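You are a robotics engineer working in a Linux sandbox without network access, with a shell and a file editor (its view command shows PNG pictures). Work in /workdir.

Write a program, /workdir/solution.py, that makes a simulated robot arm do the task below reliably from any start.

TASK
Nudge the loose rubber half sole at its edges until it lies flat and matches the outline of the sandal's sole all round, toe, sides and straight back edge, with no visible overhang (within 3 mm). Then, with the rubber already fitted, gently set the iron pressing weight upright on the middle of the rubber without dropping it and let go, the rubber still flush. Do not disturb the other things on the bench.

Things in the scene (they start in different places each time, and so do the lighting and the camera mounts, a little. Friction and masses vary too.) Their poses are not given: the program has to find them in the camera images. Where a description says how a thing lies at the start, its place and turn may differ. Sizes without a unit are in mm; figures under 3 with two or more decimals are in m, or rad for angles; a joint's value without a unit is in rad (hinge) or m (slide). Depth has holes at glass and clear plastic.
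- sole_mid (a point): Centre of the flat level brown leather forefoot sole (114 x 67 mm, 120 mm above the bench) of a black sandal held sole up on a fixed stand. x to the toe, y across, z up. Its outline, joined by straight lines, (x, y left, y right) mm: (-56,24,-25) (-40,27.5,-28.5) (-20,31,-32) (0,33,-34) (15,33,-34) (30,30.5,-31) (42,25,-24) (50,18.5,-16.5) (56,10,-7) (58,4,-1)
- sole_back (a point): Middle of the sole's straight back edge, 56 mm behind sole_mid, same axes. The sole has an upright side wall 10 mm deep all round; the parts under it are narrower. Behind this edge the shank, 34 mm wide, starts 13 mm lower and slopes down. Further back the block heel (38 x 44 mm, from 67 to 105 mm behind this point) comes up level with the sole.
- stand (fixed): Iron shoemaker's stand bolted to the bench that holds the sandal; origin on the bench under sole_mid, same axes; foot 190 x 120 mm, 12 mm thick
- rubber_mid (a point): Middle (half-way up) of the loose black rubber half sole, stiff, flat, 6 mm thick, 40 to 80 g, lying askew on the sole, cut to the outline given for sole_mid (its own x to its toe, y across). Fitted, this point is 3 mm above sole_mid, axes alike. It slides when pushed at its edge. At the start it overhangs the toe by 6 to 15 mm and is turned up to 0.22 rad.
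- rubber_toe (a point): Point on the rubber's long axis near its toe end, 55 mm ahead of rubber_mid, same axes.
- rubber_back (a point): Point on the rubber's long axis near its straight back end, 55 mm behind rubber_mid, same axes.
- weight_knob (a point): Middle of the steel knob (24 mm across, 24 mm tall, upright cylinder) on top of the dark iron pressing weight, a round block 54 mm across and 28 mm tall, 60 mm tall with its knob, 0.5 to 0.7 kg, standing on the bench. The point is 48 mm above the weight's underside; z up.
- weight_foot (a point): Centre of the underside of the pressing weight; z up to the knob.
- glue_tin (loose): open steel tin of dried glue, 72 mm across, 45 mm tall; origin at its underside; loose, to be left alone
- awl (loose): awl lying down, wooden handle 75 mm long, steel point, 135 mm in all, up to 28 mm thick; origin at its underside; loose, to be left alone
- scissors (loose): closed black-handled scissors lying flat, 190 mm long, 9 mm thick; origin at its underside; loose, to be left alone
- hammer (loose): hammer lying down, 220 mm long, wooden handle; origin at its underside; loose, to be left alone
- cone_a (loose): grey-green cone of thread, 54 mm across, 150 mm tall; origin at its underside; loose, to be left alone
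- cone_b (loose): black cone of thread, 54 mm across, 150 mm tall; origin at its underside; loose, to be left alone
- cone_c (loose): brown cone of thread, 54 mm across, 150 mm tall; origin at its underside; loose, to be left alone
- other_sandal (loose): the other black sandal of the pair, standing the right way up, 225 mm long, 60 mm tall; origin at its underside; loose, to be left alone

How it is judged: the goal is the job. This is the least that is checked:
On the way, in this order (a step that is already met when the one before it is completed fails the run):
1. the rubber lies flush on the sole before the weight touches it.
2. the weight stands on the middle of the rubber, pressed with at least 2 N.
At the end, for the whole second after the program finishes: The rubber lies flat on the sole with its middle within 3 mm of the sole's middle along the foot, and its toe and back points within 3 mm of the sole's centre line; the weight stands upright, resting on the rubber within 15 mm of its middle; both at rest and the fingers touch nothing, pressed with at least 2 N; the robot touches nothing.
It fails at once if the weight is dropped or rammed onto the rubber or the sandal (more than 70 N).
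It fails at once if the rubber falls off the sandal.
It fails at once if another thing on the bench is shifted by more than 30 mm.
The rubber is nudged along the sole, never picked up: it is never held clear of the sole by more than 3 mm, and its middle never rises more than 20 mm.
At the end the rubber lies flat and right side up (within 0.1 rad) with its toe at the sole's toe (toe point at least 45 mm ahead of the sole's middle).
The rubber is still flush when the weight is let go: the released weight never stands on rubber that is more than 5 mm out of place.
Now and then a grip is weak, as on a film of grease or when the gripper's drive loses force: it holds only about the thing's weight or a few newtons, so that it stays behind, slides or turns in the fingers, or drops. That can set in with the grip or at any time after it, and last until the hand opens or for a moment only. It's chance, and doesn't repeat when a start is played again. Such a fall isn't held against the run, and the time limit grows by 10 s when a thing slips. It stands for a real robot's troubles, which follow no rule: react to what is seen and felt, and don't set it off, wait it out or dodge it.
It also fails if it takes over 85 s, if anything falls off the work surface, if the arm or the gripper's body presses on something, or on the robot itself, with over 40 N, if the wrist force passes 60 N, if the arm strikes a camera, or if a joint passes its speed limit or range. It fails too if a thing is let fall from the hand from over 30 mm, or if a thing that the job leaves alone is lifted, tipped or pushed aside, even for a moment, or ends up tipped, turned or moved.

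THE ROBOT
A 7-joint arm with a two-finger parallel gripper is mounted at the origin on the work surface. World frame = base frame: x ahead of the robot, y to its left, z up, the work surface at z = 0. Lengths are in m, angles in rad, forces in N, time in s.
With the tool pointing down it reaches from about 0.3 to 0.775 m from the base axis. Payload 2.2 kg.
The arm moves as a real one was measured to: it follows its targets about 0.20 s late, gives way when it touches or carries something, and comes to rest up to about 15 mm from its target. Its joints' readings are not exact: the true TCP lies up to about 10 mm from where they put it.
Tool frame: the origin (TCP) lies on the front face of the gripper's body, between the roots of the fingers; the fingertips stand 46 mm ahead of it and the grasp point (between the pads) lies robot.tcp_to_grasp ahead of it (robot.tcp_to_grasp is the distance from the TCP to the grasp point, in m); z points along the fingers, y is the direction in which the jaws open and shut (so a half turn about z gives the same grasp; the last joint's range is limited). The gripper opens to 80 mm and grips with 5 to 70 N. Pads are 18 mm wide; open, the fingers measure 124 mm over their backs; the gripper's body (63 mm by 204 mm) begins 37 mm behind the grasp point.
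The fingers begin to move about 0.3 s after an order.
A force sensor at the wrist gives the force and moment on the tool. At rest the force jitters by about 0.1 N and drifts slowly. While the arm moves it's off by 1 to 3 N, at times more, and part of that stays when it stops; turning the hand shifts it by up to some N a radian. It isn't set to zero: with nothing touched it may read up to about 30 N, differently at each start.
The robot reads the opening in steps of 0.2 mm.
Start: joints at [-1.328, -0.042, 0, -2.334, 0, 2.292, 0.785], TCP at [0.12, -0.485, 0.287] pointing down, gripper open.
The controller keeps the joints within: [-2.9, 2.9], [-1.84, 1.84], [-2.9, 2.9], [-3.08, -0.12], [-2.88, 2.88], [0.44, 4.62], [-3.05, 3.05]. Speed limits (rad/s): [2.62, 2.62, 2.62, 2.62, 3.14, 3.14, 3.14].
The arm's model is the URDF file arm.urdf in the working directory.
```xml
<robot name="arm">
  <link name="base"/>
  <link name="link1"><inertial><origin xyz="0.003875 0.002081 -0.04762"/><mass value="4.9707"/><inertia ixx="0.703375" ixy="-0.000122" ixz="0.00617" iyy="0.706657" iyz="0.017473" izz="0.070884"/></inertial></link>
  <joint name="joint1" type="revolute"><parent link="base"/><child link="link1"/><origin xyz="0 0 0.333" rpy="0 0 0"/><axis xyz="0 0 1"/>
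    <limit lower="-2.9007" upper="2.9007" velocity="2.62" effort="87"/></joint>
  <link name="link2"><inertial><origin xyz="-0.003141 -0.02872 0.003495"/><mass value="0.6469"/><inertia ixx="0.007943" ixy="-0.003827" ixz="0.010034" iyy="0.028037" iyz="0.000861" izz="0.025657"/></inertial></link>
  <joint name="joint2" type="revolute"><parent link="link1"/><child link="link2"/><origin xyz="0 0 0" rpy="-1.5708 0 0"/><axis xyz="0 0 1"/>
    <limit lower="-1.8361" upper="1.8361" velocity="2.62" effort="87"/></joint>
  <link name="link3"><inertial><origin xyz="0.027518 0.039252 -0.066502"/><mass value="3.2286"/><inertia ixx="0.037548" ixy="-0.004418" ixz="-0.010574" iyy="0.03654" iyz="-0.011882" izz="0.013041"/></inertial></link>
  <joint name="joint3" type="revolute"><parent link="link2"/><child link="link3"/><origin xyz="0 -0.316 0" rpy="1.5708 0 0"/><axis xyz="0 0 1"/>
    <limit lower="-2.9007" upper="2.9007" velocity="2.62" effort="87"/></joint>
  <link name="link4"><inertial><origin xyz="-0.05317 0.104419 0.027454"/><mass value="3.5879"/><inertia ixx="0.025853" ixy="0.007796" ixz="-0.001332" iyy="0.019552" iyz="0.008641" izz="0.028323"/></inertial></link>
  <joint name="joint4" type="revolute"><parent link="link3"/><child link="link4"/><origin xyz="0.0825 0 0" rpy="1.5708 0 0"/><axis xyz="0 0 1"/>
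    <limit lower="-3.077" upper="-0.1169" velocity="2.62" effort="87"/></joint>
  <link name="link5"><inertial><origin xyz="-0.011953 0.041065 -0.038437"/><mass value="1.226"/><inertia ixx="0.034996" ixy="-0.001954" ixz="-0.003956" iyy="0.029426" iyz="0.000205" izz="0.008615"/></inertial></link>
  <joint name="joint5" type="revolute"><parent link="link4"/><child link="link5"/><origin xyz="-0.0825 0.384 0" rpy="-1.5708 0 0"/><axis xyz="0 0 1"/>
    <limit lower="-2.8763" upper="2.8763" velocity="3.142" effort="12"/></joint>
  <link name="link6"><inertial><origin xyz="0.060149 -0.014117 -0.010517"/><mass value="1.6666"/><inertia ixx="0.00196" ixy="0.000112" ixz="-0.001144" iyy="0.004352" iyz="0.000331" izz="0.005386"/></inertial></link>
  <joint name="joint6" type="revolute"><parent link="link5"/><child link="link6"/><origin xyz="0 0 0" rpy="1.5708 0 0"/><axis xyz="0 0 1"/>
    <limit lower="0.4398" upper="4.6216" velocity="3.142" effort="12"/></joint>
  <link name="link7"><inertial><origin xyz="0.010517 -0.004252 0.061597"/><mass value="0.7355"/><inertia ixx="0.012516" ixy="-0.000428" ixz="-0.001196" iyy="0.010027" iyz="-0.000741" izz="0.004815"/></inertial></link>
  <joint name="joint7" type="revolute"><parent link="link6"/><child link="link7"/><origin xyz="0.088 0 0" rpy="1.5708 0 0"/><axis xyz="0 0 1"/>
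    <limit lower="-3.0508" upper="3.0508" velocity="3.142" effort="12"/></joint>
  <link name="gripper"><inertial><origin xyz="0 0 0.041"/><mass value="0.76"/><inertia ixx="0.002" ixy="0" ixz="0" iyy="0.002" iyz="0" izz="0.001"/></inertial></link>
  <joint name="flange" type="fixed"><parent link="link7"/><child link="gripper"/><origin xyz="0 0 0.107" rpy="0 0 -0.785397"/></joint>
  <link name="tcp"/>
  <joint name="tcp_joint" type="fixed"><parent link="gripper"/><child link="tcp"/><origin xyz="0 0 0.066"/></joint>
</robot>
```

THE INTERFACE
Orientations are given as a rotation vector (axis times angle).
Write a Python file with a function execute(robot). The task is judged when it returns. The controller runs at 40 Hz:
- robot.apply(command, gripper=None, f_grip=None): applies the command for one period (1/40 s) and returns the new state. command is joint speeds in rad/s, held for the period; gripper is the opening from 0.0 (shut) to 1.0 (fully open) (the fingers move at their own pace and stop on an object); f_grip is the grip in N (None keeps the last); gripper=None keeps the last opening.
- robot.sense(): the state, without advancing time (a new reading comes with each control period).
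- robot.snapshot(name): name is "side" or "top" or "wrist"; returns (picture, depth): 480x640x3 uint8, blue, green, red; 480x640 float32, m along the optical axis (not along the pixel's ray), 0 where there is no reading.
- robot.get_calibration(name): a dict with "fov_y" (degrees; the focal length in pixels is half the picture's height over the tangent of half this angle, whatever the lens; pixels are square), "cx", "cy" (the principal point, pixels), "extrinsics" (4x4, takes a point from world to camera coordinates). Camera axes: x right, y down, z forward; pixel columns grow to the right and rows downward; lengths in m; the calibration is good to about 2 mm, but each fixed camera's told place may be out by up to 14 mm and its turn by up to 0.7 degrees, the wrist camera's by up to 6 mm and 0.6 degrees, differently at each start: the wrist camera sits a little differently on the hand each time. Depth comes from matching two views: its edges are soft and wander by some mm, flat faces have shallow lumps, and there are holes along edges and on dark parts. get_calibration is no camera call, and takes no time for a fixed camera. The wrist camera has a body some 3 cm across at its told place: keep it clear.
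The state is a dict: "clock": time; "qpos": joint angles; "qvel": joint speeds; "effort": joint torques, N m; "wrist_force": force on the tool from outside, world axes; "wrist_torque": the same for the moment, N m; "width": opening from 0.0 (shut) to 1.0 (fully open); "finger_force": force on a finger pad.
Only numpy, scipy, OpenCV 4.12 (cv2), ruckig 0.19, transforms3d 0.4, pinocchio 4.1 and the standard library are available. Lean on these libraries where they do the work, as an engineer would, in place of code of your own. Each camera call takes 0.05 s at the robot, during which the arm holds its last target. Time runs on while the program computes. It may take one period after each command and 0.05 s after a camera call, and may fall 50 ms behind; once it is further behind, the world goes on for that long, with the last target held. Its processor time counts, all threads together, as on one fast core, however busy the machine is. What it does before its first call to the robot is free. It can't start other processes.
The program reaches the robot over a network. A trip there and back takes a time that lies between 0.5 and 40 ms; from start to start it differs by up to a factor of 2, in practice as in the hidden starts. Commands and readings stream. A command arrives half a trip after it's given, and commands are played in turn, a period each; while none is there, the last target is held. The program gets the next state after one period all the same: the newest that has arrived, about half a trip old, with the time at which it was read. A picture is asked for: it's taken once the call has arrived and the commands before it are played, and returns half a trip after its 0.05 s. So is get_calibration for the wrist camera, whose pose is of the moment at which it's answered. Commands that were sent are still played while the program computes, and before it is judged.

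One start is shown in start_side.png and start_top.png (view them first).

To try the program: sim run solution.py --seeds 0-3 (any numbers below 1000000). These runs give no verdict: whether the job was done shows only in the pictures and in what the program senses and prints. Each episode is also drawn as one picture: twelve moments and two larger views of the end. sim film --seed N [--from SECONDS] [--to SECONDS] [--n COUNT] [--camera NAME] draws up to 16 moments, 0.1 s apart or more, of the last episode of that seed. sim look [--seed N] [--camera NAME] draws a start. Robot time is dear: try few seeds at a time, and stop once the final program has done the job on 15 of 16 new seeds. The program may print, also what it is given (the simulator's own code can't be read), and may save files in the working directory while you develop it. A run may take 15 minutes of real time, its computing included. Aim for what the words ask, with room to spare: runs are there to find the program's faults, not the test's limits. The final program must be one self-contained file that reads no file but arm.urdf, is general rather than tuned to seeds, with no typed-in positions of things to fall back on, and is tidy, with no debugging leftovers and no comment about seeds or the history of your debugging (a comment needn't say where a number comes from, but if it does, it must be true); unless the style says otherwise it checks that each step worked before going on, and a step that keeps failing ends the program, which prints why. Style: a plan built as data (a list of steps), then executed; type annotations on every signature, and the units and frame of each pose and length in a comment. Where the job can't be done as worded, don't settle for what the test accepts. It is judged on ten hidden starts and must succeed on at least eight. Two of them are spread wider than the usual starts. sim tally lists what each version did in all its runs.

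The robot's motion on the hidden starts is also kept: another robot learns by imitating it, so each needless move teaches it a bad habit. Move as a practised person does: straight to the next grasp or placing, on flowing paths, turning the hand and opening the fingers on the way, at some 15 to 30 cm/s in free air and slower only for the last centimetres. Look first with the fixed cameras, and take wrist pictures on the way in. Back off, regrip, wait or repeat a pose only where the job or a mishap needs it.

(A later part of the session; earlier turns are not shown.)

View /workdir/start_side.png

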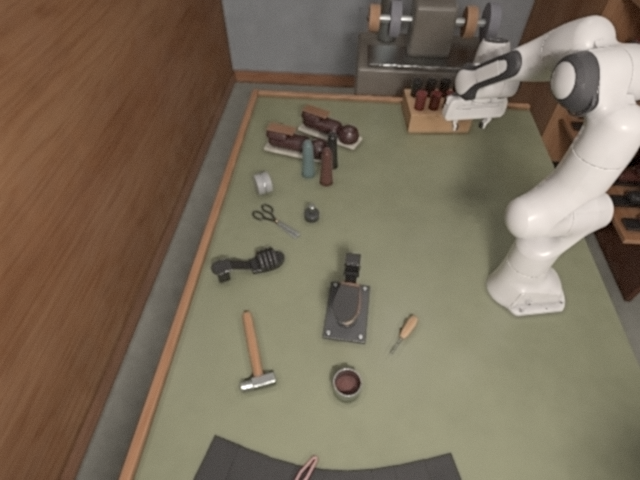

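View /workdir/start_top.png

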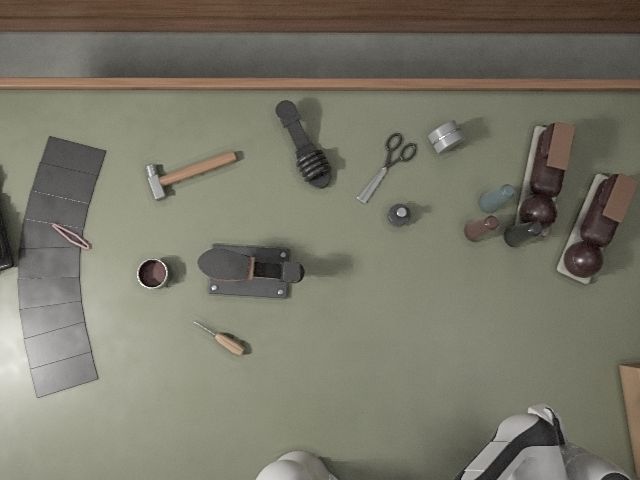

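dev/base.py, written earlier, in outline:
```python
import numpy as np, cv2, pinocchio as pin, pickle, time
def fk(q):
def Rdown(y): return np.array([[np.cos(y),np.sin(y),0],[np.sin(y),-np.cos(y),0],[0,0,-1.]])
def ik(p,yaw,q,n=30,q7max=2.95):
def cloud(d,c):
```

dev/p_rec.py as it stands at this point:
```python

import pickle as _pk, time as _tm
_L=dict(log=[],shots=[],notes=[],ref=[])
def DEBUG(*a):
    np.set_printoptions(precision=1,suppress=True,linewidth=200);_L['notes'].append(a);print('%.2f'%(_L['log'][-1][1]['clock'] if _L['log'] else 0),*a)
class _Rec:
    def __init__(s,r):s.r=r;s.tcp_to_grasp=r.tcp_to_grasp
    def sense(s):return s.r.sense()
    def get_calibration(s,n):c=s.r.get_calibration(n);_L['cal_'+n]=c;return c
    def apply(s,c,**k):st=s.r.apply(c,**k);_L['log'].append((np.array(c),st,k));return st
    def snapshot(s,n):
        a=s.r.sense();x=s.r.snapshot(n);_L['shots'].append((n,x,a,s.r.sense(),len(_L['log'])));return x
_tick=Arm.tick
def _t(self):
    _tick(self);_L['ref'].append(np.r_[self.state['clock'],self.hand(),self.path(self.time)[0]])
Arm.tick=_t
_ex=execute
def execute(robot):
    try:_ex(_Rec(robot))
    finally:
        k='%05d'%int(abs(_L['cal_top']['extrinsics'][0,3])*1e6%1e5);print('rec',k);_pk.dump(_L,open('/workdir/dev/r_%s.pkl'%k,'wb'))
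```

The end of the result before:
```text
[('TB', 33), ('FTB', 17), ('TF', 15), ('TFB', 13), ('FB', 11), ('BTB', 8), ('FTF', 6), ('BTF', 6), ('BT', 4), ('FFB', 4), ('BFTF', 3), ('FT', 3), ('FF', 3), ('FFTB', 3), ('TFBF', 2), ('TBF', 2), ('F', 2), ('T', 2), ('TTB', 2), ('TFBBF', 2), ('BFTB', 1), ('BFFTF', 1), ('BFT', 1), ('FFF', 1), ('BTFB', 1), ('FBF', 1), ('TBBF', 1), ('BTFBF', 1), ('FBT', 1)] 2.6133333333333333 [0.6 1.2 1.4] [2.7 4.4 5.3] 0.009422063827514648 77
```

```bash
cd /workdir; cat > dev/p_job.py <<'E'
# ---------------------------------------------------------------------------------- the job

HOVER = 0.020          # m, fingertips over the sole between nudges
REACH_DOWN = -0.0065   # m, fingertips under the sole's face during a nudge
FITTED = 0.0015        # m of misfit at which the nudging ends
FLUSH = 0.003          # m of misfit that the task allows
MOST_NUDGES = 12
GRASP_DEPTH = 0.023    # m, fingertips under the knob's top
KNOB_OPENING = 0.05    # m, the opening around the knob
GRIP = 45.0            # N
WEIGHT_FORCE = 5.9     # N, of a weight of middling mass
STAND_FOOT = 0.012     # m, its height


class Job:
    """What is known of the scene, and the steps that act on it. Each step raises Failure unless it worked."""

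    def __init__(self, robot: Any, model: pin.Model) -> None:
        self.robot, self.arm = robot, Arm(robot, model)
        self.calibration: dict = {}        # of the wrist camera
        self.mount = np.eye(4)             # the wrist camera in the tool frame
        self.sole = np.zeros(3)            # flat pose, base frame
        self.offset = np.zeros(3)          # the rubber's flat pose, sole frame
        self.top = SOLE_HEIGHT + RUBBER_THICKNESS  # z of the rubber's top, base frame
        self.knob = np.zeros(3)            # middle of the knob's top, base frame
        self.obstacles = np.zeros((0, 3))  # base frame
        self.flush = False                 # the rubber was seen flush and nothing has touched it since

    def over_sole(self, place: Array, height: float) -> Array:
        """The hand pose at a place (x, y) and height in the sole frame, the camera on the toe's side."""
        return np.r_[from_frame(self.sole, place), self.top - RUBBER_THICKNESS + height, self.sole[2]]

    def floors(self) -> tuple[float, ...]:
        """z (base frame) of the bench, the stand's foot and the rubber's top."""
        bench = self.top - RUBBER_THICKNESS - SOLE_HEIGHT
        return bench, bench + STAND_FOOT, self.top

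    def wrist_view(self) -> View:
        """A base-frame wrist view, turned about the fingertips so that the bench is level."""
        shot, tool = self.arm.snapshot()
        view = View.of(shot, self.calibration, tool @ self.mount)
        level, _ = bench_tilt(view.cloud(8).reshape(-1, 3))
        tips = tool[:3, 3] + TIP * tool[:3, 2]
        view.pose[:3] = np.c_[level @ view.pose[:3, :3], tips + level @ (view.pose[:3, 3] - tips)]
        return view

    def see_rubber(self, view: View, first: bool = False) -> None:
        """Update the rubber's offset and the sole's pose from a view; at first both are only roughly known."""
        cloud = view.cloud()
        rubber = np.r_[from_frame(self.sole, self.offset[:2]), self.sole[2] + self.offset[2]]
        points = cloud[::4, ::4].reshape(-1, 3)
        points = points[(np.hypot(*(points[:, :2] - rubber[:2]).T) < 0.09)
                        & (np.abs(points[:, 2] - self.top) < (0.025 if first else 0.005))]
        top, sole = commonest(points[:, 2], 0.002), self.sole
        if first:
            rubber[:2] = points[np.abs(points[:, 2] - top) < 0.003, :2].mean(axis=0)
        rubber, rubber_edge = fit_rubber(view, cloud[..., 2], top, rubber, (0.02, 0.012, 0.006, 0.003))
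        if rubber_edge < 25:
            raise Failure("the wrist camera shows too little of the rubber's edge")
        if first:
            sole = np.r_[from_frame(rubber, [-0.01, 0]), sole[2]]
        reaches, trust = ((0.025, 0.015, 0.008, 0.004, 0.002), 0.01) if first else ((0.003, 0.002), 3.0)
        sole, sole_edge = fit_sole(view, cloud[..., 2], top, rubber, sole, reaches, trust)
        if first and sole_edge < 15:
            raise Failure("the wrist camera shows too little of the sole's edge")
        self.top, self.sole = top, sole
        self.offset = np.r_[into_frame(sole, rubber[:2]), rubber[2] - sole[2]]
        DEBUG('see top %.1f'%(top*1e3),sole*1e3,rubber_edge,sole_edge,'offset',self.offset*1e3,'misfit %.1f'%(misfit(self.offset)*1e3)); _L.setdefault('views',[]).append((view,top,rubber,sole))

    def close_in(self, distance: float) -> None:
        """Play the strokes until the hand is within a distance (m) of their end."""
        goal = self.arm.goal()
        self.arm.run(stop=lambda: np.linalg.norm(self.arm.hand()[:3] - goal[:3]) < distance)

    def clear_height(self, start: Array, end: Array) -> float:
        """z (base frame) of the tallest thing near the line between two places (x, y)."""
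        line = end - start
        along = np.clip((self.obstacles[:, :2] - start) @ line / max(line @ line, 1e-6), 0, 1)
        near = np.hypot(*(self.obstacles[:, :2] - start - along[:, None] * line).T) < 0.06
        return float(self.obstacles[near, 2].max(initial=0.0))

    def survey_bench(self) -> None:
        """Find the sandal and the weight from above, and the wrist camera's true place from the fingers."""
        calibration = self.robot.get_calibration("top")
        found = survey(View.of(self.robot.snapshot("top"), calibration, np.linalg.inv(calibration["extrinsics"])))
        if not found.weights:
            raise Failure("the top camera shows no pressing weight")
        self.sole, self.obstacles = found.sole, found.obstacles
        self.sole[2] = self.wrist_neutral(self.sole) + wrap(self.sole[2] - self.wrist_neutral(self.sole))
        self.knob = np.r_[found.weights[0], WEIGHT_HEIGHT]
        self.calibration = self.robot.get_calibration("wrist")
        shot, tool = self.arm.snapshot()
        self.mount = np.linalg.inv(self.calibration["extrinsics"] @ tool)
        self.mount[:3, 3] -= mount_error(View.of(shot, self.calibration, self.mount))

    @staticmethod
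    def wrist_neutral(place: Array) -> float:
        """The hand's yaw over a place (x, y) with the last joint in the middle of its range."""
        return float(np.arctan2(place[1], place[0]) + np.pi / 4)

    def locate_sole(self) -> None:
        """Come in over the sandal and measure sole and rubber on the way."""
        rough = self.sole[:2].copy()
        self.arm.go(self.over_sole(np.array([0.012, 0.0]), 0.095), speed=0.24)
        self.close_in(0.02)
        self.see_rubber(self.wrist_view(), first=True)
        # The top camera's error is much the same all over the bench.
        error = np.r_[from_frame(self.sole, self.offset[:2]) - rough, self.floors()[0]]
        self.knob, self.obstacles = self.knob + error, self.obstacles + error

    def fit_rubber(self) -> None:
        """Nudge the rubber until a view of the whole of it shows it flush, planning anew after each look."""
        arm = self.arm
        for count in range(MOST_NUDGES + 1):
            if self.flush:
                return
            # The more nudges it has taken, the less fussy, but always well within what is allowed.
            enough = FITTED + 0.0002 * max(0, min(count - 4, 4))
            plan = self.next_nudges(enough)
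            if plan:
                self.hover(plan[0])
                if plan[0].opening:
                    self.see_rubber(self.wrist_view())
                    plan = self.next_nudges(enough)
            if not plan:
                arm.opening = JAW_SPAN
                arm.go(self.over_sole(OVERVIEW[:2], OVERVIEW[2]), overlap=0.3)
                self.close_in(0.008)
                self.see_rubber(self.wrist_view())
                plan = self.next_nudges(enough)
                self.flush = not plan and misfit(self.offset) < 0.8 * FLUSH
            if plan and count < MOST_NUDGES:
                self.push(plan[0])
        if not self.flush:
            raise Failure(f"the rubber is still {misfit(self.offset) * 1000:.1f} mm out of place")

    def next_nudges(self, enough: float) -> list[Nudge]:
        """The nudges still needed; none if the misfit is under `enough` (m)."""
        if misfit(self.offset) < enough:
            return []
        plan = plan_nudges(self.offset, into_frame(self.sole, self.arm.goal()[:2])[0])
        DEBUG('plan',[(int(n.place[0]*1e3),int(n.place[1]*1e3),n.slant,n.share) for n in plan])
        return plan

    def hover(self, nudge: Nudge) -> None:
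        """Move nearly to above a nudge's start, setting the fingers on the way."""
        arm = self.arm
        arm.opening = nudge.opening
        arm.go(self.over_sole(nudge_path(nudge, self.offset)[0], HOVER), overlap=0.3)
        self.close_in(0.006)
        if nudge.opening and not arm.wait(lambda: arm.gap() > JAW_SPAN - 0.015, 1.5):
            raise Failure("the fingers do not open")

    def push(self, nudge: Nudge) -> None:
        """Go down beside the rubber, push it in to the sole's wall, and start to lift away."""
        arm = self.arm
        start, end = nudge_path(nudge, self.offset)
        if abs(arm.opening - nudge.opening) > 0.01:
            self.hover(nudge)
        arm.go(self.over_sole(start, HOVER), overlap=0.3, least=0.35)
        down = arm.go(self.over_sole(start, REACH_DOWN), overlap=0.3, least=0.6)
        arm.run(down.start + 0.1)
        free = arm.force(10)
        if arm.run(arm.end() - 0.2, lambda: arm.force()[2] - free[2] > 6):
            DEBUG('BLOCKED')
            arm.halt()
            arm.go(self.over_sole(start, HOVER))
            arm.run()
            self.see_rubber(self.wrist_view())
            return
        if not arm.wait(lambda: abs(arm.gap() - nudge.opening) < 0.008, 1.5):
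            raise Failure("the fingers do not follow their order")
        arm.go(self.over_sole(end, REACH_DOWN), overlap=0.12, speed=0.025)
        DEBUG('push',nudge.place*1e3,nudge.slant,'from',start*1e3,'at',into_frame(self.sole,arm.hand()[:2])*1e3,'to',end*1e3)
        if arm.run(stop=lambda: np.linalg.norm((arm.force() - free)[:2]) > 8):
            DEBUG('HARD')
            arm.halt()
        DEBUG('  ended',into_frame(self.sole,arm.hand()[:2])*1e3,arm.force()-free)
        pushed = overhangs(self.offset[None])[0, [other is nudge for other in NUDGES]][0]
        self.offset = self.offset + nudge.effect * pushed * nudge.share
        DEBUG('  predicted',self.offset*1e3)
        away = end + nudge.normal * 0.004
        arm.go(self.over_sole(away, REACH_DOWN), least=0.35)
        arm.go(self.over_sole(away, HOVER), overlap=0.25, least=0.55)

    def grasp_yaw(self) -> float:
        """The hand's yaw for the knob: the least turn that keeps fingers, body and camera clear of other things."""
        present = self.arm.goal()[3]
        others = self.obstacles[np.hypot(*(self.obstacles[:, :2] - self.knob[:2]).T) > 0.045]
        tips = self.knob[2] - GRASP_DEPTH
        # Middle (x, y in the hand's flat frame), half size and underside's height over the fingertips.
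        parts = [((0, 0), (PAD_HALF, KNOB_OPENING / 2 + 0.022), 0.0), ((0, 0), BODY_HALF, TIP),
                 (self.mount[:2, 3] * [1, -1], (0.02, 0.02), TIP - self.mount[2, 3] - 0.025)]

        def merit(yaw: float) -> float:
            room = 0.035
            for middle, half, underside in parts:
                places = into_frame(np.r_[self.knob[:2], yaw], others[others[:, 2] > tips + underside - 0.02, :2])
                room = np.hypot(*np.maximum(np.abs(places - middle) - half, 0).T).min(initial=room)
            return room - 0.003 * abs(yaw - present)

        yaws = [yaw for yaw in present + np.arange(-30, 31) * 0.1
                if all(abs(yaw - self.wrist_neutral(place)) < 2.7 for place in (self.knob, self.sole))]
        return max(yaws, key=merit)

    def grasp_weight(self) -> None:
        """Go to the weight, measure its knob on the way in, and take hold of it."""
        arm = self.arm
        arm.opening, arm.grip, yaw = KNOB_OPENING, GRIP, self.grasp_yaw()
        height = max(self.knob[2] + 0.06, self.clear_height(arm.goal()[:2], self.knob[:2]) + 0.02)
        arm.go(np.r_[self.knob[:2], height, yaw], overlap=0.3, speed=0.18)
        self.close_in(0.025)
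        knob = find_knob(self.wrist_view().cloud(2), self.knob[:2], self.floors())
        if knob is None or np.linalg.norm(knob - self.knob) > 0.04:
            self.search_weight()
            raise Failure("the weight is not where it was last seen")
        DEBUG('knob',knob*1e3,(knob-self.knob)*1e3,'turn',round(yaw-self.sole[2],2))
        self.knob = knob
        arm.go(np.r_[knob[:2], height, yaw], overlap=0.4, least=0.4)
        down = arm.go(np.r_[knob[:2], knob[2] - GRASP_DEPTH, yaw], overlap=0.4, speed=0.1)
        arm.run(down.start + 0.3 * down.duration)
        free = arm.force(10)
        if arm.run(arm.end() - 0.3, lambda: arm.force()[2] - free[2] > 10):
            arm.halt()
            self.let_go()
            raise Failure("the fingers met something on the way down to the knob")
        arm.opening = 0.0
        held = arm.wait(lambda: arm.state["finger_force"] > 0.6 * GRIP, 1.3)
        DEBUG('grip',round(arm.gap()*1e3,1),arm.state['finger_force'],(arm.hand()[:3]-knob)*1e3)
        if not held or abs(arm.gap() - 2 * KNOB_RADIUS) > 0.004:
            self.let_go()
            raise Failure("the fingers have no firm hold of the knob")

    def search_weight(self) -> None:
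        """Look for the weight from high over the place where it was last."""
        arm = self.arm
        arm.opening = JAW_SPAN
        height, yaw = self.top + 0.15, arm.goal()[3]
        arm.go(np.r_[arm.goal()[:2], max(arm.goal()[2], self.top + 0.07), yaw], overlap=0.3)
        arm.go(np.r_[self.knob[:2] + turn(yaw) @ [0.02, 0], height, yaw], overlap=0.3)
        arm.run()
        knob = find_knob(self.wrist_view().cloud(), self.knob[:2], self.floors())
        DEBUG('search',knob)
        if knob is None:
            raise Failure("no upright weight is in sight; it may have toppled")
        self.knob = knob

    def slid(self) -> float:
        """How far the weight has slid down in the fingers, m, from where its block is seen."""
        shot, _ = self.arm.snapshot()
        points = View.of(shot, self.calibration, self.mount).cloud(2).reshape(-1, 3)
        block = points[(np.abs(np.hypot(points[:, 0], points[:, 1]) - 0.019) < 0.004) & (points[:, 0] > 0.012), 2]
        return commonest(block, 0.002) - (TIP + WEIGHT_HEIGHT - BLOCK_HEIGHT - GRASP_DEPTH)

    def carry_weight(self) -> None:
        """Lift the weight and take it to above the rubber's middle, minding that it stays in the fingers."""
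        arm = self.arm
        start = arm.goal()
        middle = from_frame(self.sole, self.offset[:2])
        hang = WEIGHT_HEIGHT - GRASP_DEPTH
        height = max(self.top, self.clear_height(start[:2], middle) - 0.005, start[2] - hang) + hang + 0.03

        def dropped() -> bool:
            return arm.gap() < 2 * KNOB_RADIUS - 0.006

        arm.load = WEIGHT_FORCE
        lift = arm.go(np.r_[start[:2], height, start[3]])
        if not arm.run(lift.start + 0.3 * lift.duration, dropped):
            slid = self.slid()
            DEBUG('slid %.1f'%(slid*1e3))
            if slid > 0.006:
                arm.brake()
                self.set_down(start)
                raise Failure("the weight slid in the fingers")
            arm.go(np.r_[middle, height, start[3]], overlap=0.65, speed=0.17)
            if not arm.run(arm.end() - 0.35, dropped):
                return
        self.lose_weight()

    def lose_weight(self) -> None:
        """Stop after the weight has left the fingers, and find it again."""
        arm = self.arm
        DEBUG('LOST',arm.hand()*1e3)
        arm.brake()
        arm.load, self.knob[:2] = 0.0, arm.hand()[:2]
        self.search_weight()
        on_rubber = self.knob[2] > self.top
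        if not on_rubber and np.linalg.norm(self.knob[:2] - self.sole[:2]) < 0.15:
            self.flush = False  # it may have struck the rubber as it fell
        raise Failure("the weight slipped out of the fingers")

    def set_down(self, pose: Array) -> None:
        """Lower the weight until it is felt to stand, which is due at a hand pose, and let go."""
        arm = self.arm
        down = arm.go(pose - [0, 0, 0.003, 0], overlap=0.3, speed=0.027, least=0.8)
        arm.run(down.start + 0.3)
        carrying = arm.force(8)[2]

        def stands() -> bool:
            return arm.force(2)[2] - carrying > 3.5 or arm.gap() < 2 * KNOB_RADIUS - 0.006

        if not arm.run(stop=stands):
            arm.go(pose - [0, 0, 0.012, 0], speed=0.01)
            if not arm.run(stop=stands):
                raise Failure("the weight meets nothing where it should come to stand")
        DEBUG('touch',(arm.hand()-pose)*1e3,round(arm.force(2)[2]-carrying,1),round(arm.gap()*1e3,1))
        arm.halt()
        self.let_go()

    def let_go(self) -> None:
        """Open the fingers and start to lift the hand clear of the knob."""
        arm = self.arm
        arm.load, arm.opening = 0.0, JAW_SPAN
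        if not arm.wait(lambda: arm.gap() > 2 * KNOB_RADIUS + 0.008, 2.0):
            raise Failure("the fingers do not open")
        arm.go(arm.goal() + [0, 0, 0.06, 0])

    def place_weight(self) -> None:
        """Stand the weight on the rubber's middle, and see as the hand leaves that all is as it should be."""
        arm = self.arm
        self.knob = np.r_[from_frame(self.sole, self.offset[:2]), self.top + WEIGHT_HEIGHT]
        self.set_down(np.r_[self.knob[:2], self.knob[2] - GRASP_DEPTH, arm.goal()[3]])
        arm.run()
        view = self.wrist_view()
        knob = find_knob(view.cloud(2), self.knob[:2], (self.top,))
        if knob is None:
            self.lose_weight()
        self.knob = knob
        self.see_rubber(view)
        astray = np.linalg.norm(knob[:2] - from_frame(self.sole, self.offset[:2]))
        DEBUG('astray %.1f'%(astray*1e3))
        if astray > 0.011:
            raise Failure(f"the weight stands {astray * 1000:.0f} mm from the rubber's middle")

    def confirm(self) -> None:
        """The rubber, as last seen with the weight on it, must be flush."""
        if misfit(self.offset) > FLUSH:
            raise Failure(f"under the weight the rubber is {misfit(self.offset) * 1000:.1f} mm out of place")
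        print(f"Done: the weight stands on the rubber, which is flush within {misfit(self.offset) * 1000:.1f} mm.")


@dataclass(frozen=True)
class Step:
    name: str
    action: Callable[[Job], None]
    tries: int
    retry_from: str  # the step to go back to when this one fails


PLAN = [
    Step("survey the bench", Job.survey_bench, 2, "survey the bench"),
    Step("locate the sole", Job.locate_sole, 3, "locate the sole"),
    Step("fit the rubber", Job.fit_rubber, 2, "fit the rubber"),
    Step("grasp the weight", Job.grasp_weight, 4, "grasp the weight"),
    Step("carry the weight", Job.carry_weight, 4, "fit the rubber"),
    Step("place the weight", Job.place_weight, 3, "fit the rubber"),
    Step("confirm the fit", Job.confirm, 1, "confirm the fit"),
]


def execute(robot: Any) -> None:
    """Carry out the plan; a step that keeps failing ends it."""
    cv2.setNumThreads(1)
    job = Job(robot, pin.buildModelFromUrdf("arm.urdf"))
    names, failures, index = [step.name for step in PLAN], [0] * len(PLAN), 0
    while index < len(PLAN):
        step = PLAN[index]
        try:
            step.action(job)
            index += 1
        except Failure as failure:
            failures[index] += 1
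            print(f"Could not {step.name}: {failure}.")
            if failures[index] == step.tries:
                print("Giving up.")
                job.arm.run()
                return
            index = names.index(step.retry_from)
E
cat > dev/build.sh <<'E'
cd /workdir; cat dev/p_head.py dev/p_arm.py dev/p_vis.py dev/p_nudge.py dev/p_job.py > dev/all.py
cat dev/all.py dev/p_rec.py > probe.py; grep -v '^ *DEBUG(' dev/all.py > solution.py
E
rm dev/r_*; sh dev/build.sh; sim run probe.py --seeds 0-2
```

```text
seed 0: ran (22.46 s, 0.28 s of it while the program computed)
  peaks (forces smoothed over 0.04 s; joint_speed as a share of its limit): {'wrist_N': 7.49, 'joint_speed': 0.47}
  printed:
    0.00 weights [(array([0.5, 0.4]), 0.03)] 0.9962549209594727
    3.58 see top 132.1 [ 583.   226.2 1451.1] 109 43 offset [ 12.3  -2.7 -71.2] misfit 15.2
    3.58 plan [(23, -32, -0.2, 1.0), (58, 1, 0.0, 1.0), (35, 28, 0.4, 1.0)]
    4.45 see top 132.4 [ 583.6  226.2 1452.1] 86 25 offset [ 12.7  -3.  -68.5] misfit 15.6
    4.45 plan [(23, -32, 0.0, 1.0), (58, 1, 0.0, 1.0), (23, 31, 0.0, 1.0)]
    5.05 push [ 23.  -32.4] 0.0 from [29.1 -2.9] at [28.5 -2.5] to [32.3  8.7]
    5.65   ended [32.1  7.4] [ 1.9  1.6 -1.3]
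    5.65   predicted [11.9  1.1  4.8]
    5.65 plan [(58, 1, 0.0, 1.0), (23, 31, 0.0, 1.0)]
    7.17 push [58.   1.5] 0.0 from [83.9  1.2] at [82.8  1.2] to [66.   2.8]
    8.00   ended [68.3  2.2] [ 1.   2.1 -1. ]
    8.00   predicted [ 0.   1.1 23.4]
    8.00 plan [(23, 31, 0.0, 1.0)]
    9.00 see top 132.3 [ 583.7  226.3 1451.8] 60 12 offset [ 1.3  3.1 16.9] misfit 4.3
    9.00 plan [(23, 31, -0.2, 1.0), (-34, 28, -0.55, 1.0)]
    9.60 push [23.  31.7] -0.2 from [31.9  0.7] at [31.4  0.8] to [32.  -9.3]
    10.20   ended [31.7 -8.9] [-0.5  0.2 -0.2]
    10.20   predicted [  0.2   0.3 -17.8]
    11.25 see top 132.0 [ 583.7  226.3 1451.8] 120 0 offset [ -0.    1.2 -16.2] misfit 2.1
    11.25 plan [(-16, 31, 0.0, 1.0)]
    12.01 push [-16.   31.4] 0.0 from [-23.3  -1.6] at [-23.8  -1.2] to [-25.2  -9.6]
    12.61   ended [-25.4  -8.6] [-1.4  0.3 -0.3]
    12.61   predicted [ 0.1 -0.  -1.5]
    13.38 see top 132.1 [ 583.7  226.3 1451.8] 123 0 offset [-0.1  0.5 -5.7] misfit 0.9
    14.73 knob [444.4 396.3  65.4] [-2.8 -9.8 -0.7] turn 0.0
    16.33 grip 23.1 44.943689815700054 [ -0.1  -0.6 -22.3]
    16.81 slid 0.2
    19.78 touch [ 0.3  0.4  0.8 -0. ] 3.6 23.0
    21.11 see top 132.1 [ 583.7  226.3 1451.8] 97 0 offset [-0.5  0.2 -5.8] misfit 0.9
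    21.11 astray 3.2
    Done: the weight stands on the rubber, which is flush within 0.9 mm.
    rec 50325
seed 1: ran (21.77 s, 0.29 s of it while the program computed)
  peaks (forces smoothed over 0.04 s; joint_speed as a share of its limit): {'wrist_N': 7.92, 'joint_speed': 0.31}
  printed:
    0.00 weights [(array([0.6, 0.3]), 0.09)] 0.9962304830551147
    3.35 see top 132.1 [ 622.6  -85.3 1801.3] 80 73 offset [   9.4    3.6 -162.7] misfit 18.4
    3.35 plan [(58, 1, 0.0, 1.0), (-34, 28, -0.2, 1.0)]
    4.90 push [58.   1.5] 0.0 from [81.2 -2.3] at [81.1 -1.9] to [66.  -0.9]
    5.60   ended [66.9 -1.3] [-0.2  0.2 -0.1]
    5.60   predicted [   0.1    3.6 -148.2]
    5.60 plan [(-34, 28, -0.2, 1.0)]
    6.88 see top 132.4 [ 622.3  -85.6 1799.1] 109 45 offset [   0.     4.4 -166.1] misfit 14.3
    6.88 plan [(-46, 26, 0.0, 1.0), (-16, 31, -0.4, 1.0)]
    7.50 push [-46.   26.2] 0.0 from [-49.9   3.2] at [-49.3   3.3] to [-55.3 -14.9]
    8.35   ended [-55.2 -13.9] [-1.1 -0.6  0.4]
    8.35   predicted [  0.6   1.8 -55.3]
    8.35 plan [(-16, 31, -0.4, 1.0)]
    9.25 see top 132.4 [ 622.3  -85.6 1799.1] 92 0 offset [  1.2  -0.6 -11.8] misfit 1.8
    9.25 plan [(35, -28, 0.2, 1.0)]
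    10.30 push [ 35.  -28.1] 0.2 from [46.6  5.4] at [46.6  5.9] to [43.6 12.9]
    10.90   ended [44.4 10.4] [ 1.9  0.6 -1.2]
    10.90   predicted [ 0.4  0.3 -2.2]
    12.03 see top 132.4 [ 622.3  -85.6 1799.1] 112 0 offset [ 0.6  0.5 -2.2] misfit 0.9
    13.90 knob [577.  271.5  65.7] [ 8.2  0.5 -0.3] turn 0.0
    15.53 grip 23.1 44.955512937158346 [  0.1  -0.1 -22.2]
    16.01 slid 0.5
    19.03 touch [ 0.1  0.4  0.7 -0.5] 3.5 23.0
    20.36 see top 132.3 [ 622.3  -85.6 1799.1] 67 0 offset [0.4 0.8 2.1] misfit 1.0
    20.36 astray 1.3
    Done: the weight stands on the rubber, which is flush within 1.0 mm.
    rec 19779
seed 2: ran (26.17 s, 0.29 s of it while the program computed)
  peaks (forces smoothed over 0.04 s; joint_speed as a share of its limit): {'wrist_N': 8.58, 'joint_speed': 0.41}
  printed:
    0.00 weights [(array([0.5, 0.4]), 0.09)] 0.9532349109649658
    3.17 see top 132.3 [ 625.7   75.3 1250.2] 70 70 offset [  11.9    3.2 -218.7] misfit 23.1
    3.17 plan [(58, 1, 0.0, 1.0), (-34, 28, -0.2, 1.0), (23, -32, 0.0, 1.0)]
    4.69 push [58.   1.5] 0.0 from [83.3 -4.2] at [82.8 -4.1] to [66.  -2.6]
    5.49   ended [67.2 -3. ] [-0.1  0.7  0.1]
    5.49   predicted [   0.5    3.2 -200.9]
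    5.49 plan [(-34, 28, -0.2, 1.0), (23, -32, 0.0, 1.0)]
    6.77 see top 132.2 [ 625.5   75.5 1245.5] 99 46 offset [   0.1    4.6 -214.7] misfit 17.5
    6.77 plan [(-46, 26, -0.2, 1.0), (-46, 26, -0.2, 1.0)]
    7.37 push [-46.   26.2] -0.2 from [-47.6   5.2] at [-47.7   5.8] to [-55.4 -14.9]
    8.32   ended [-54.9 -13.9] [-1.9  0.6  0.1]
    8.32   predicted [   0.2    2.4 -108.3]
    8.32 plan [(-46, 26, -0.2, 1.0)]
    9.02 see top 132.2 [ 625.5   75.5 1245.5] 115 0 offset [  1.9  -0.1 -17.4] misfit 2.5
    9.02 plan [(35, -28, 0.2, 1.0), (35, 28, -0.55, 1.0)]
    10.27 push [ 35.  -28.1] 0.2 from [46.4  5.9] at [45.9  5.7] to [43.6 12.9]
    10.87   ended [44.1 10.9] [ 3.4  0.3 -1.9]
    10.87   predicted [ 1.1  0.8 -7.3]
    10.87 plan [(35, 28, -0.55, 1.0)]
    11.62 see top 132.5 [ 625.5   75.5 1245.5] 43 0 offset [  1.2  -0.9 -20. ] misfit 2.4
    11.62 plan [(58, 1, -0.2, 0.7), (23, -32, 0.2, 1.0)]
    12.74 push [58.   1.5] -0.2 from [74.2 -6.4] at [73.8 -6.7] to [67.4  0.5]
    13.34   ended [67.5  0.3] [-0.3 -0.   0.2]
    13.34   predicted [ 0.3 -0.7 -8.1]
    14.59 see top 132.4 [ 625.5   75.5 1245.5] 119 0 offset [-0.7  0.6  2.3] misfit 1.0
    17.70 search [0.5 0.4 0.1]
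    Could not grasp the weight: the weight is not where it was last seen.
    18.75 knob [489.5 372.7  65.9] [-0.5  2.2  0. ] turn 0.0
    20.15 grip 23.1 45.029135048389435 [  0.3  -0.6 -22.3]
    20.62 slid 0.4
    23.45 touch [ 0.1  0.2  0.9 -0.5] 5.5 23.0
    24.77 see top 132.4 [ 625.5   75.5 1245.5] 91 0 offset [-0.3  0.5  0.8] misfit 0.6
    24.77 astray 1.8
    Done: the weight stands on the rubber, which is flush within 0.6 mm.
    rec 63678
seed 0 drawn, picture: /workdir/pics/film_15_0.png
seed 1 drawn, picture: /workdir/pics/film_15_1.png
seed 2 drawn, picture: /workdir/pics/film_15_2.png
3 run
```

```bash
cd /workdir; cat > dev/show.py <<'E'
import sys,pickle,io
exec(open('dev/all.py').read())
class U(pickle.Unpickler):
    def find_class(s,m,n):return View if n=='View' else super().find_class(m,n)
def load(k):return U(open('dev/r_%s.pkl'%k,'rb')).load()
def draw(v,pose,z,col,im,poly=OUTLINE):
    p=(np.c_[from_frame(pose,poly),np.full(len(poly),z)]-v.pose[:3,3])@v.pose[:3,:3];p=p[:,:2]/p[:,2:]*v.focal+v.centre
    cv2.polylines(im,[np.round(p*16).astype('i4')],True,col,1,cv2.LINE_AA,4)
if __name__=='__main__':
  L=load(sys.argv[1]);ims=[]
  for n,sh,a,b,i in L['shots'][2:]:
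    im=sh[0].copy()
    for v,top,rub,sole in L['views']:
        if np.array_equal(v.picture,sh[0]):draw(v,rub,top,(0,255,255),im);draw(v,sole,top-.006,(255,0,0),im)
    cv2.putText(im,'%.2f'%b['clock'],(5,20),0,.7,(0,0,255),2);ims.append(im)
  ims=ims[int(sys.argv[2]) if len(sys.argv)>2 else 0:][:12]
  while len(ims)%3:ims.append(ims[0]*0)
  cv2.imwrite('dev/a.png',np.vstack([np.hstack(ims[i:i+3]) for i in range(0,len(ims),3)]))
E
python3 dev/show.py 63678
```

View /workdir/dev/a.png

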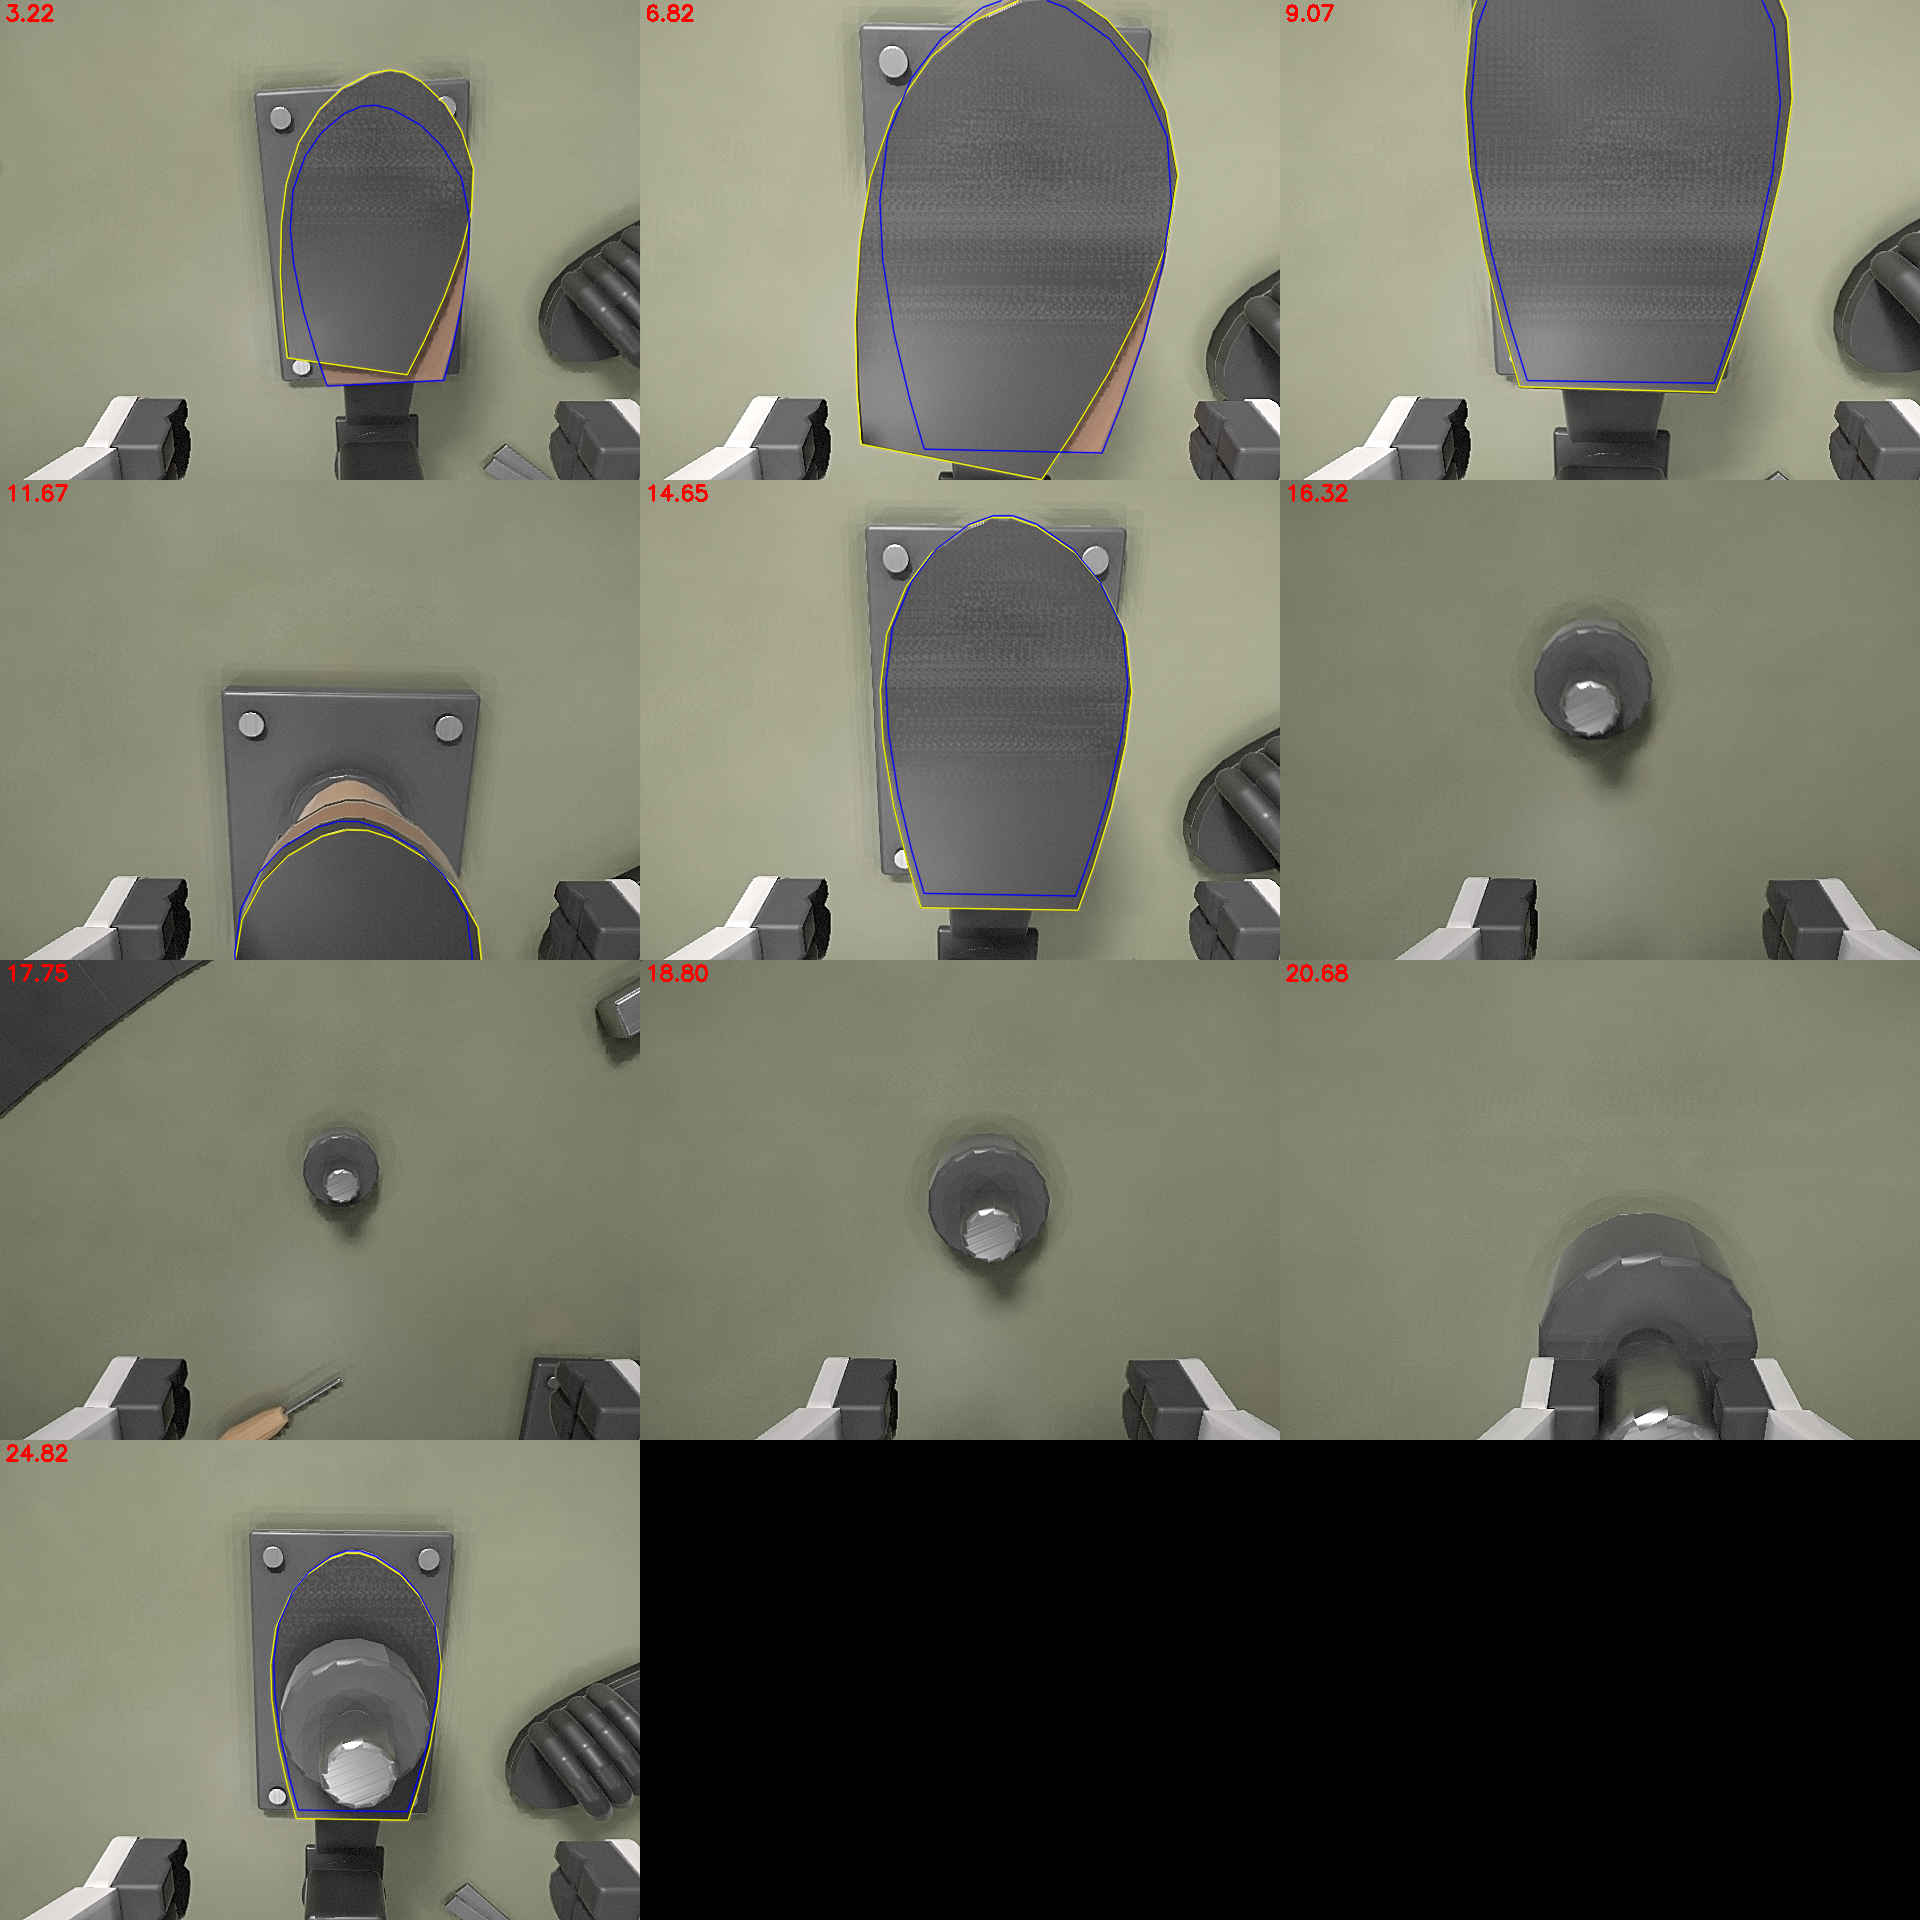

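```bash
cd /workdir; cat > dev/t5.py <<'E'
import sys,glob;sys.path.insert(0,'dev')
from show import *
from base import fk
for f in glob.glob('dev/r_*.pkl'):
  L=load(f[6:11]);mount=np.linalg.inv(L['cal_wrist']['extrinsics']@fk(L['shots'][1][3]['qpos']))
  for n,sh,a,b,i in L['shots'][2:]:
    v=View.of(sh,L['cal_wrist'],fk(a['qpos'])@mount);cloud=v.cloud(2);_,bb=bench_tilt(cloud[::4,::4].reshape(-1,3));points=cloud.reshape(-1,3)
    for floor in (bb[2],bb[2]+.126):
        mask = cv2.morphologyEx((np.abs(cloud[..., 2] - floor - WEIGHT_HEIGHT) < 0.005).astype(np.uint8),cv2.MORPH_CLOSE, np.ones((3, 3)))
        count, labels, boxes, _ = cv2.connectedComponentsWithStats(mask)
        for label in np.flatnonzero(boxes[1:count, cv2.CC_STAT_AREA] > 40) + 1:
            face = cloud[labels == label];face = face[np.isfinite(face[:, 2])];height = np.median(face[:, 2]);face = face[np.abs(face[:, 2] - height) < 0.002, :2]
            if len(face)<30:continue
            middle = face.mean(axis=0);ring = points[np.abs(np.hypot(*(points[:, :2] - middle).T) - 0.020) < 0.004, 2]
            r=(np.abs(ring - height + WEIGHT_HEIGHT - BLOCK_HEIGHT) < 0.004).mean()
            if r>.2:print(f,round(b['clock'],2),len(face),np.linalg.norm(face.std(axis=0)).round(4),r.round(2),np.percentile(ring-height,[10,50,90]).round(4),middle)
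E
python3 dev/t5.py
```

```text
dev/r_63678.pkl 16.32 561 0.0075 0.45 [-0.0321  0.0996  0.1134] [0.48973325 0.367001  ]
dev/r_63678.pkl 17.75 196 0.0074 0.93 [-0.0327 -0.0315 -0.0297] [0.4935998 0.3662   ]
dev/r_63678.pkl 18.8 589 0.0076 0.96 [-0.0328 -0.0317 -0.0305] [0.48943874 0.36796862]
dev/r_63678.pkl 24.82 937 0.0075 0.97 [-0.0327 -0.0317 -0.0305] [0.6231097  0.07163179]
dev/r_19779.pkl 13.96 602 0.0075 0.49 [-0.0323 -0.0211  0.1108] [0.57487565 0.26582614]
dev/r_19779.pkl 20.41 991 0.0077 0.92 [-0.0333 -0.0319 -0.0308] [ 0.61736846 -0.08924105]
dev/r_50325.pkl 14.78 573 0.0076 0.5 [-0.0322 -0.029   0.1124] [0.44622684 0.39257306]
dev/r_50325.pkl 21.16 997 0.0076 0.96 [-0.0327 -0.0317 -0.0307] [0.5839744 0.2245428]
```

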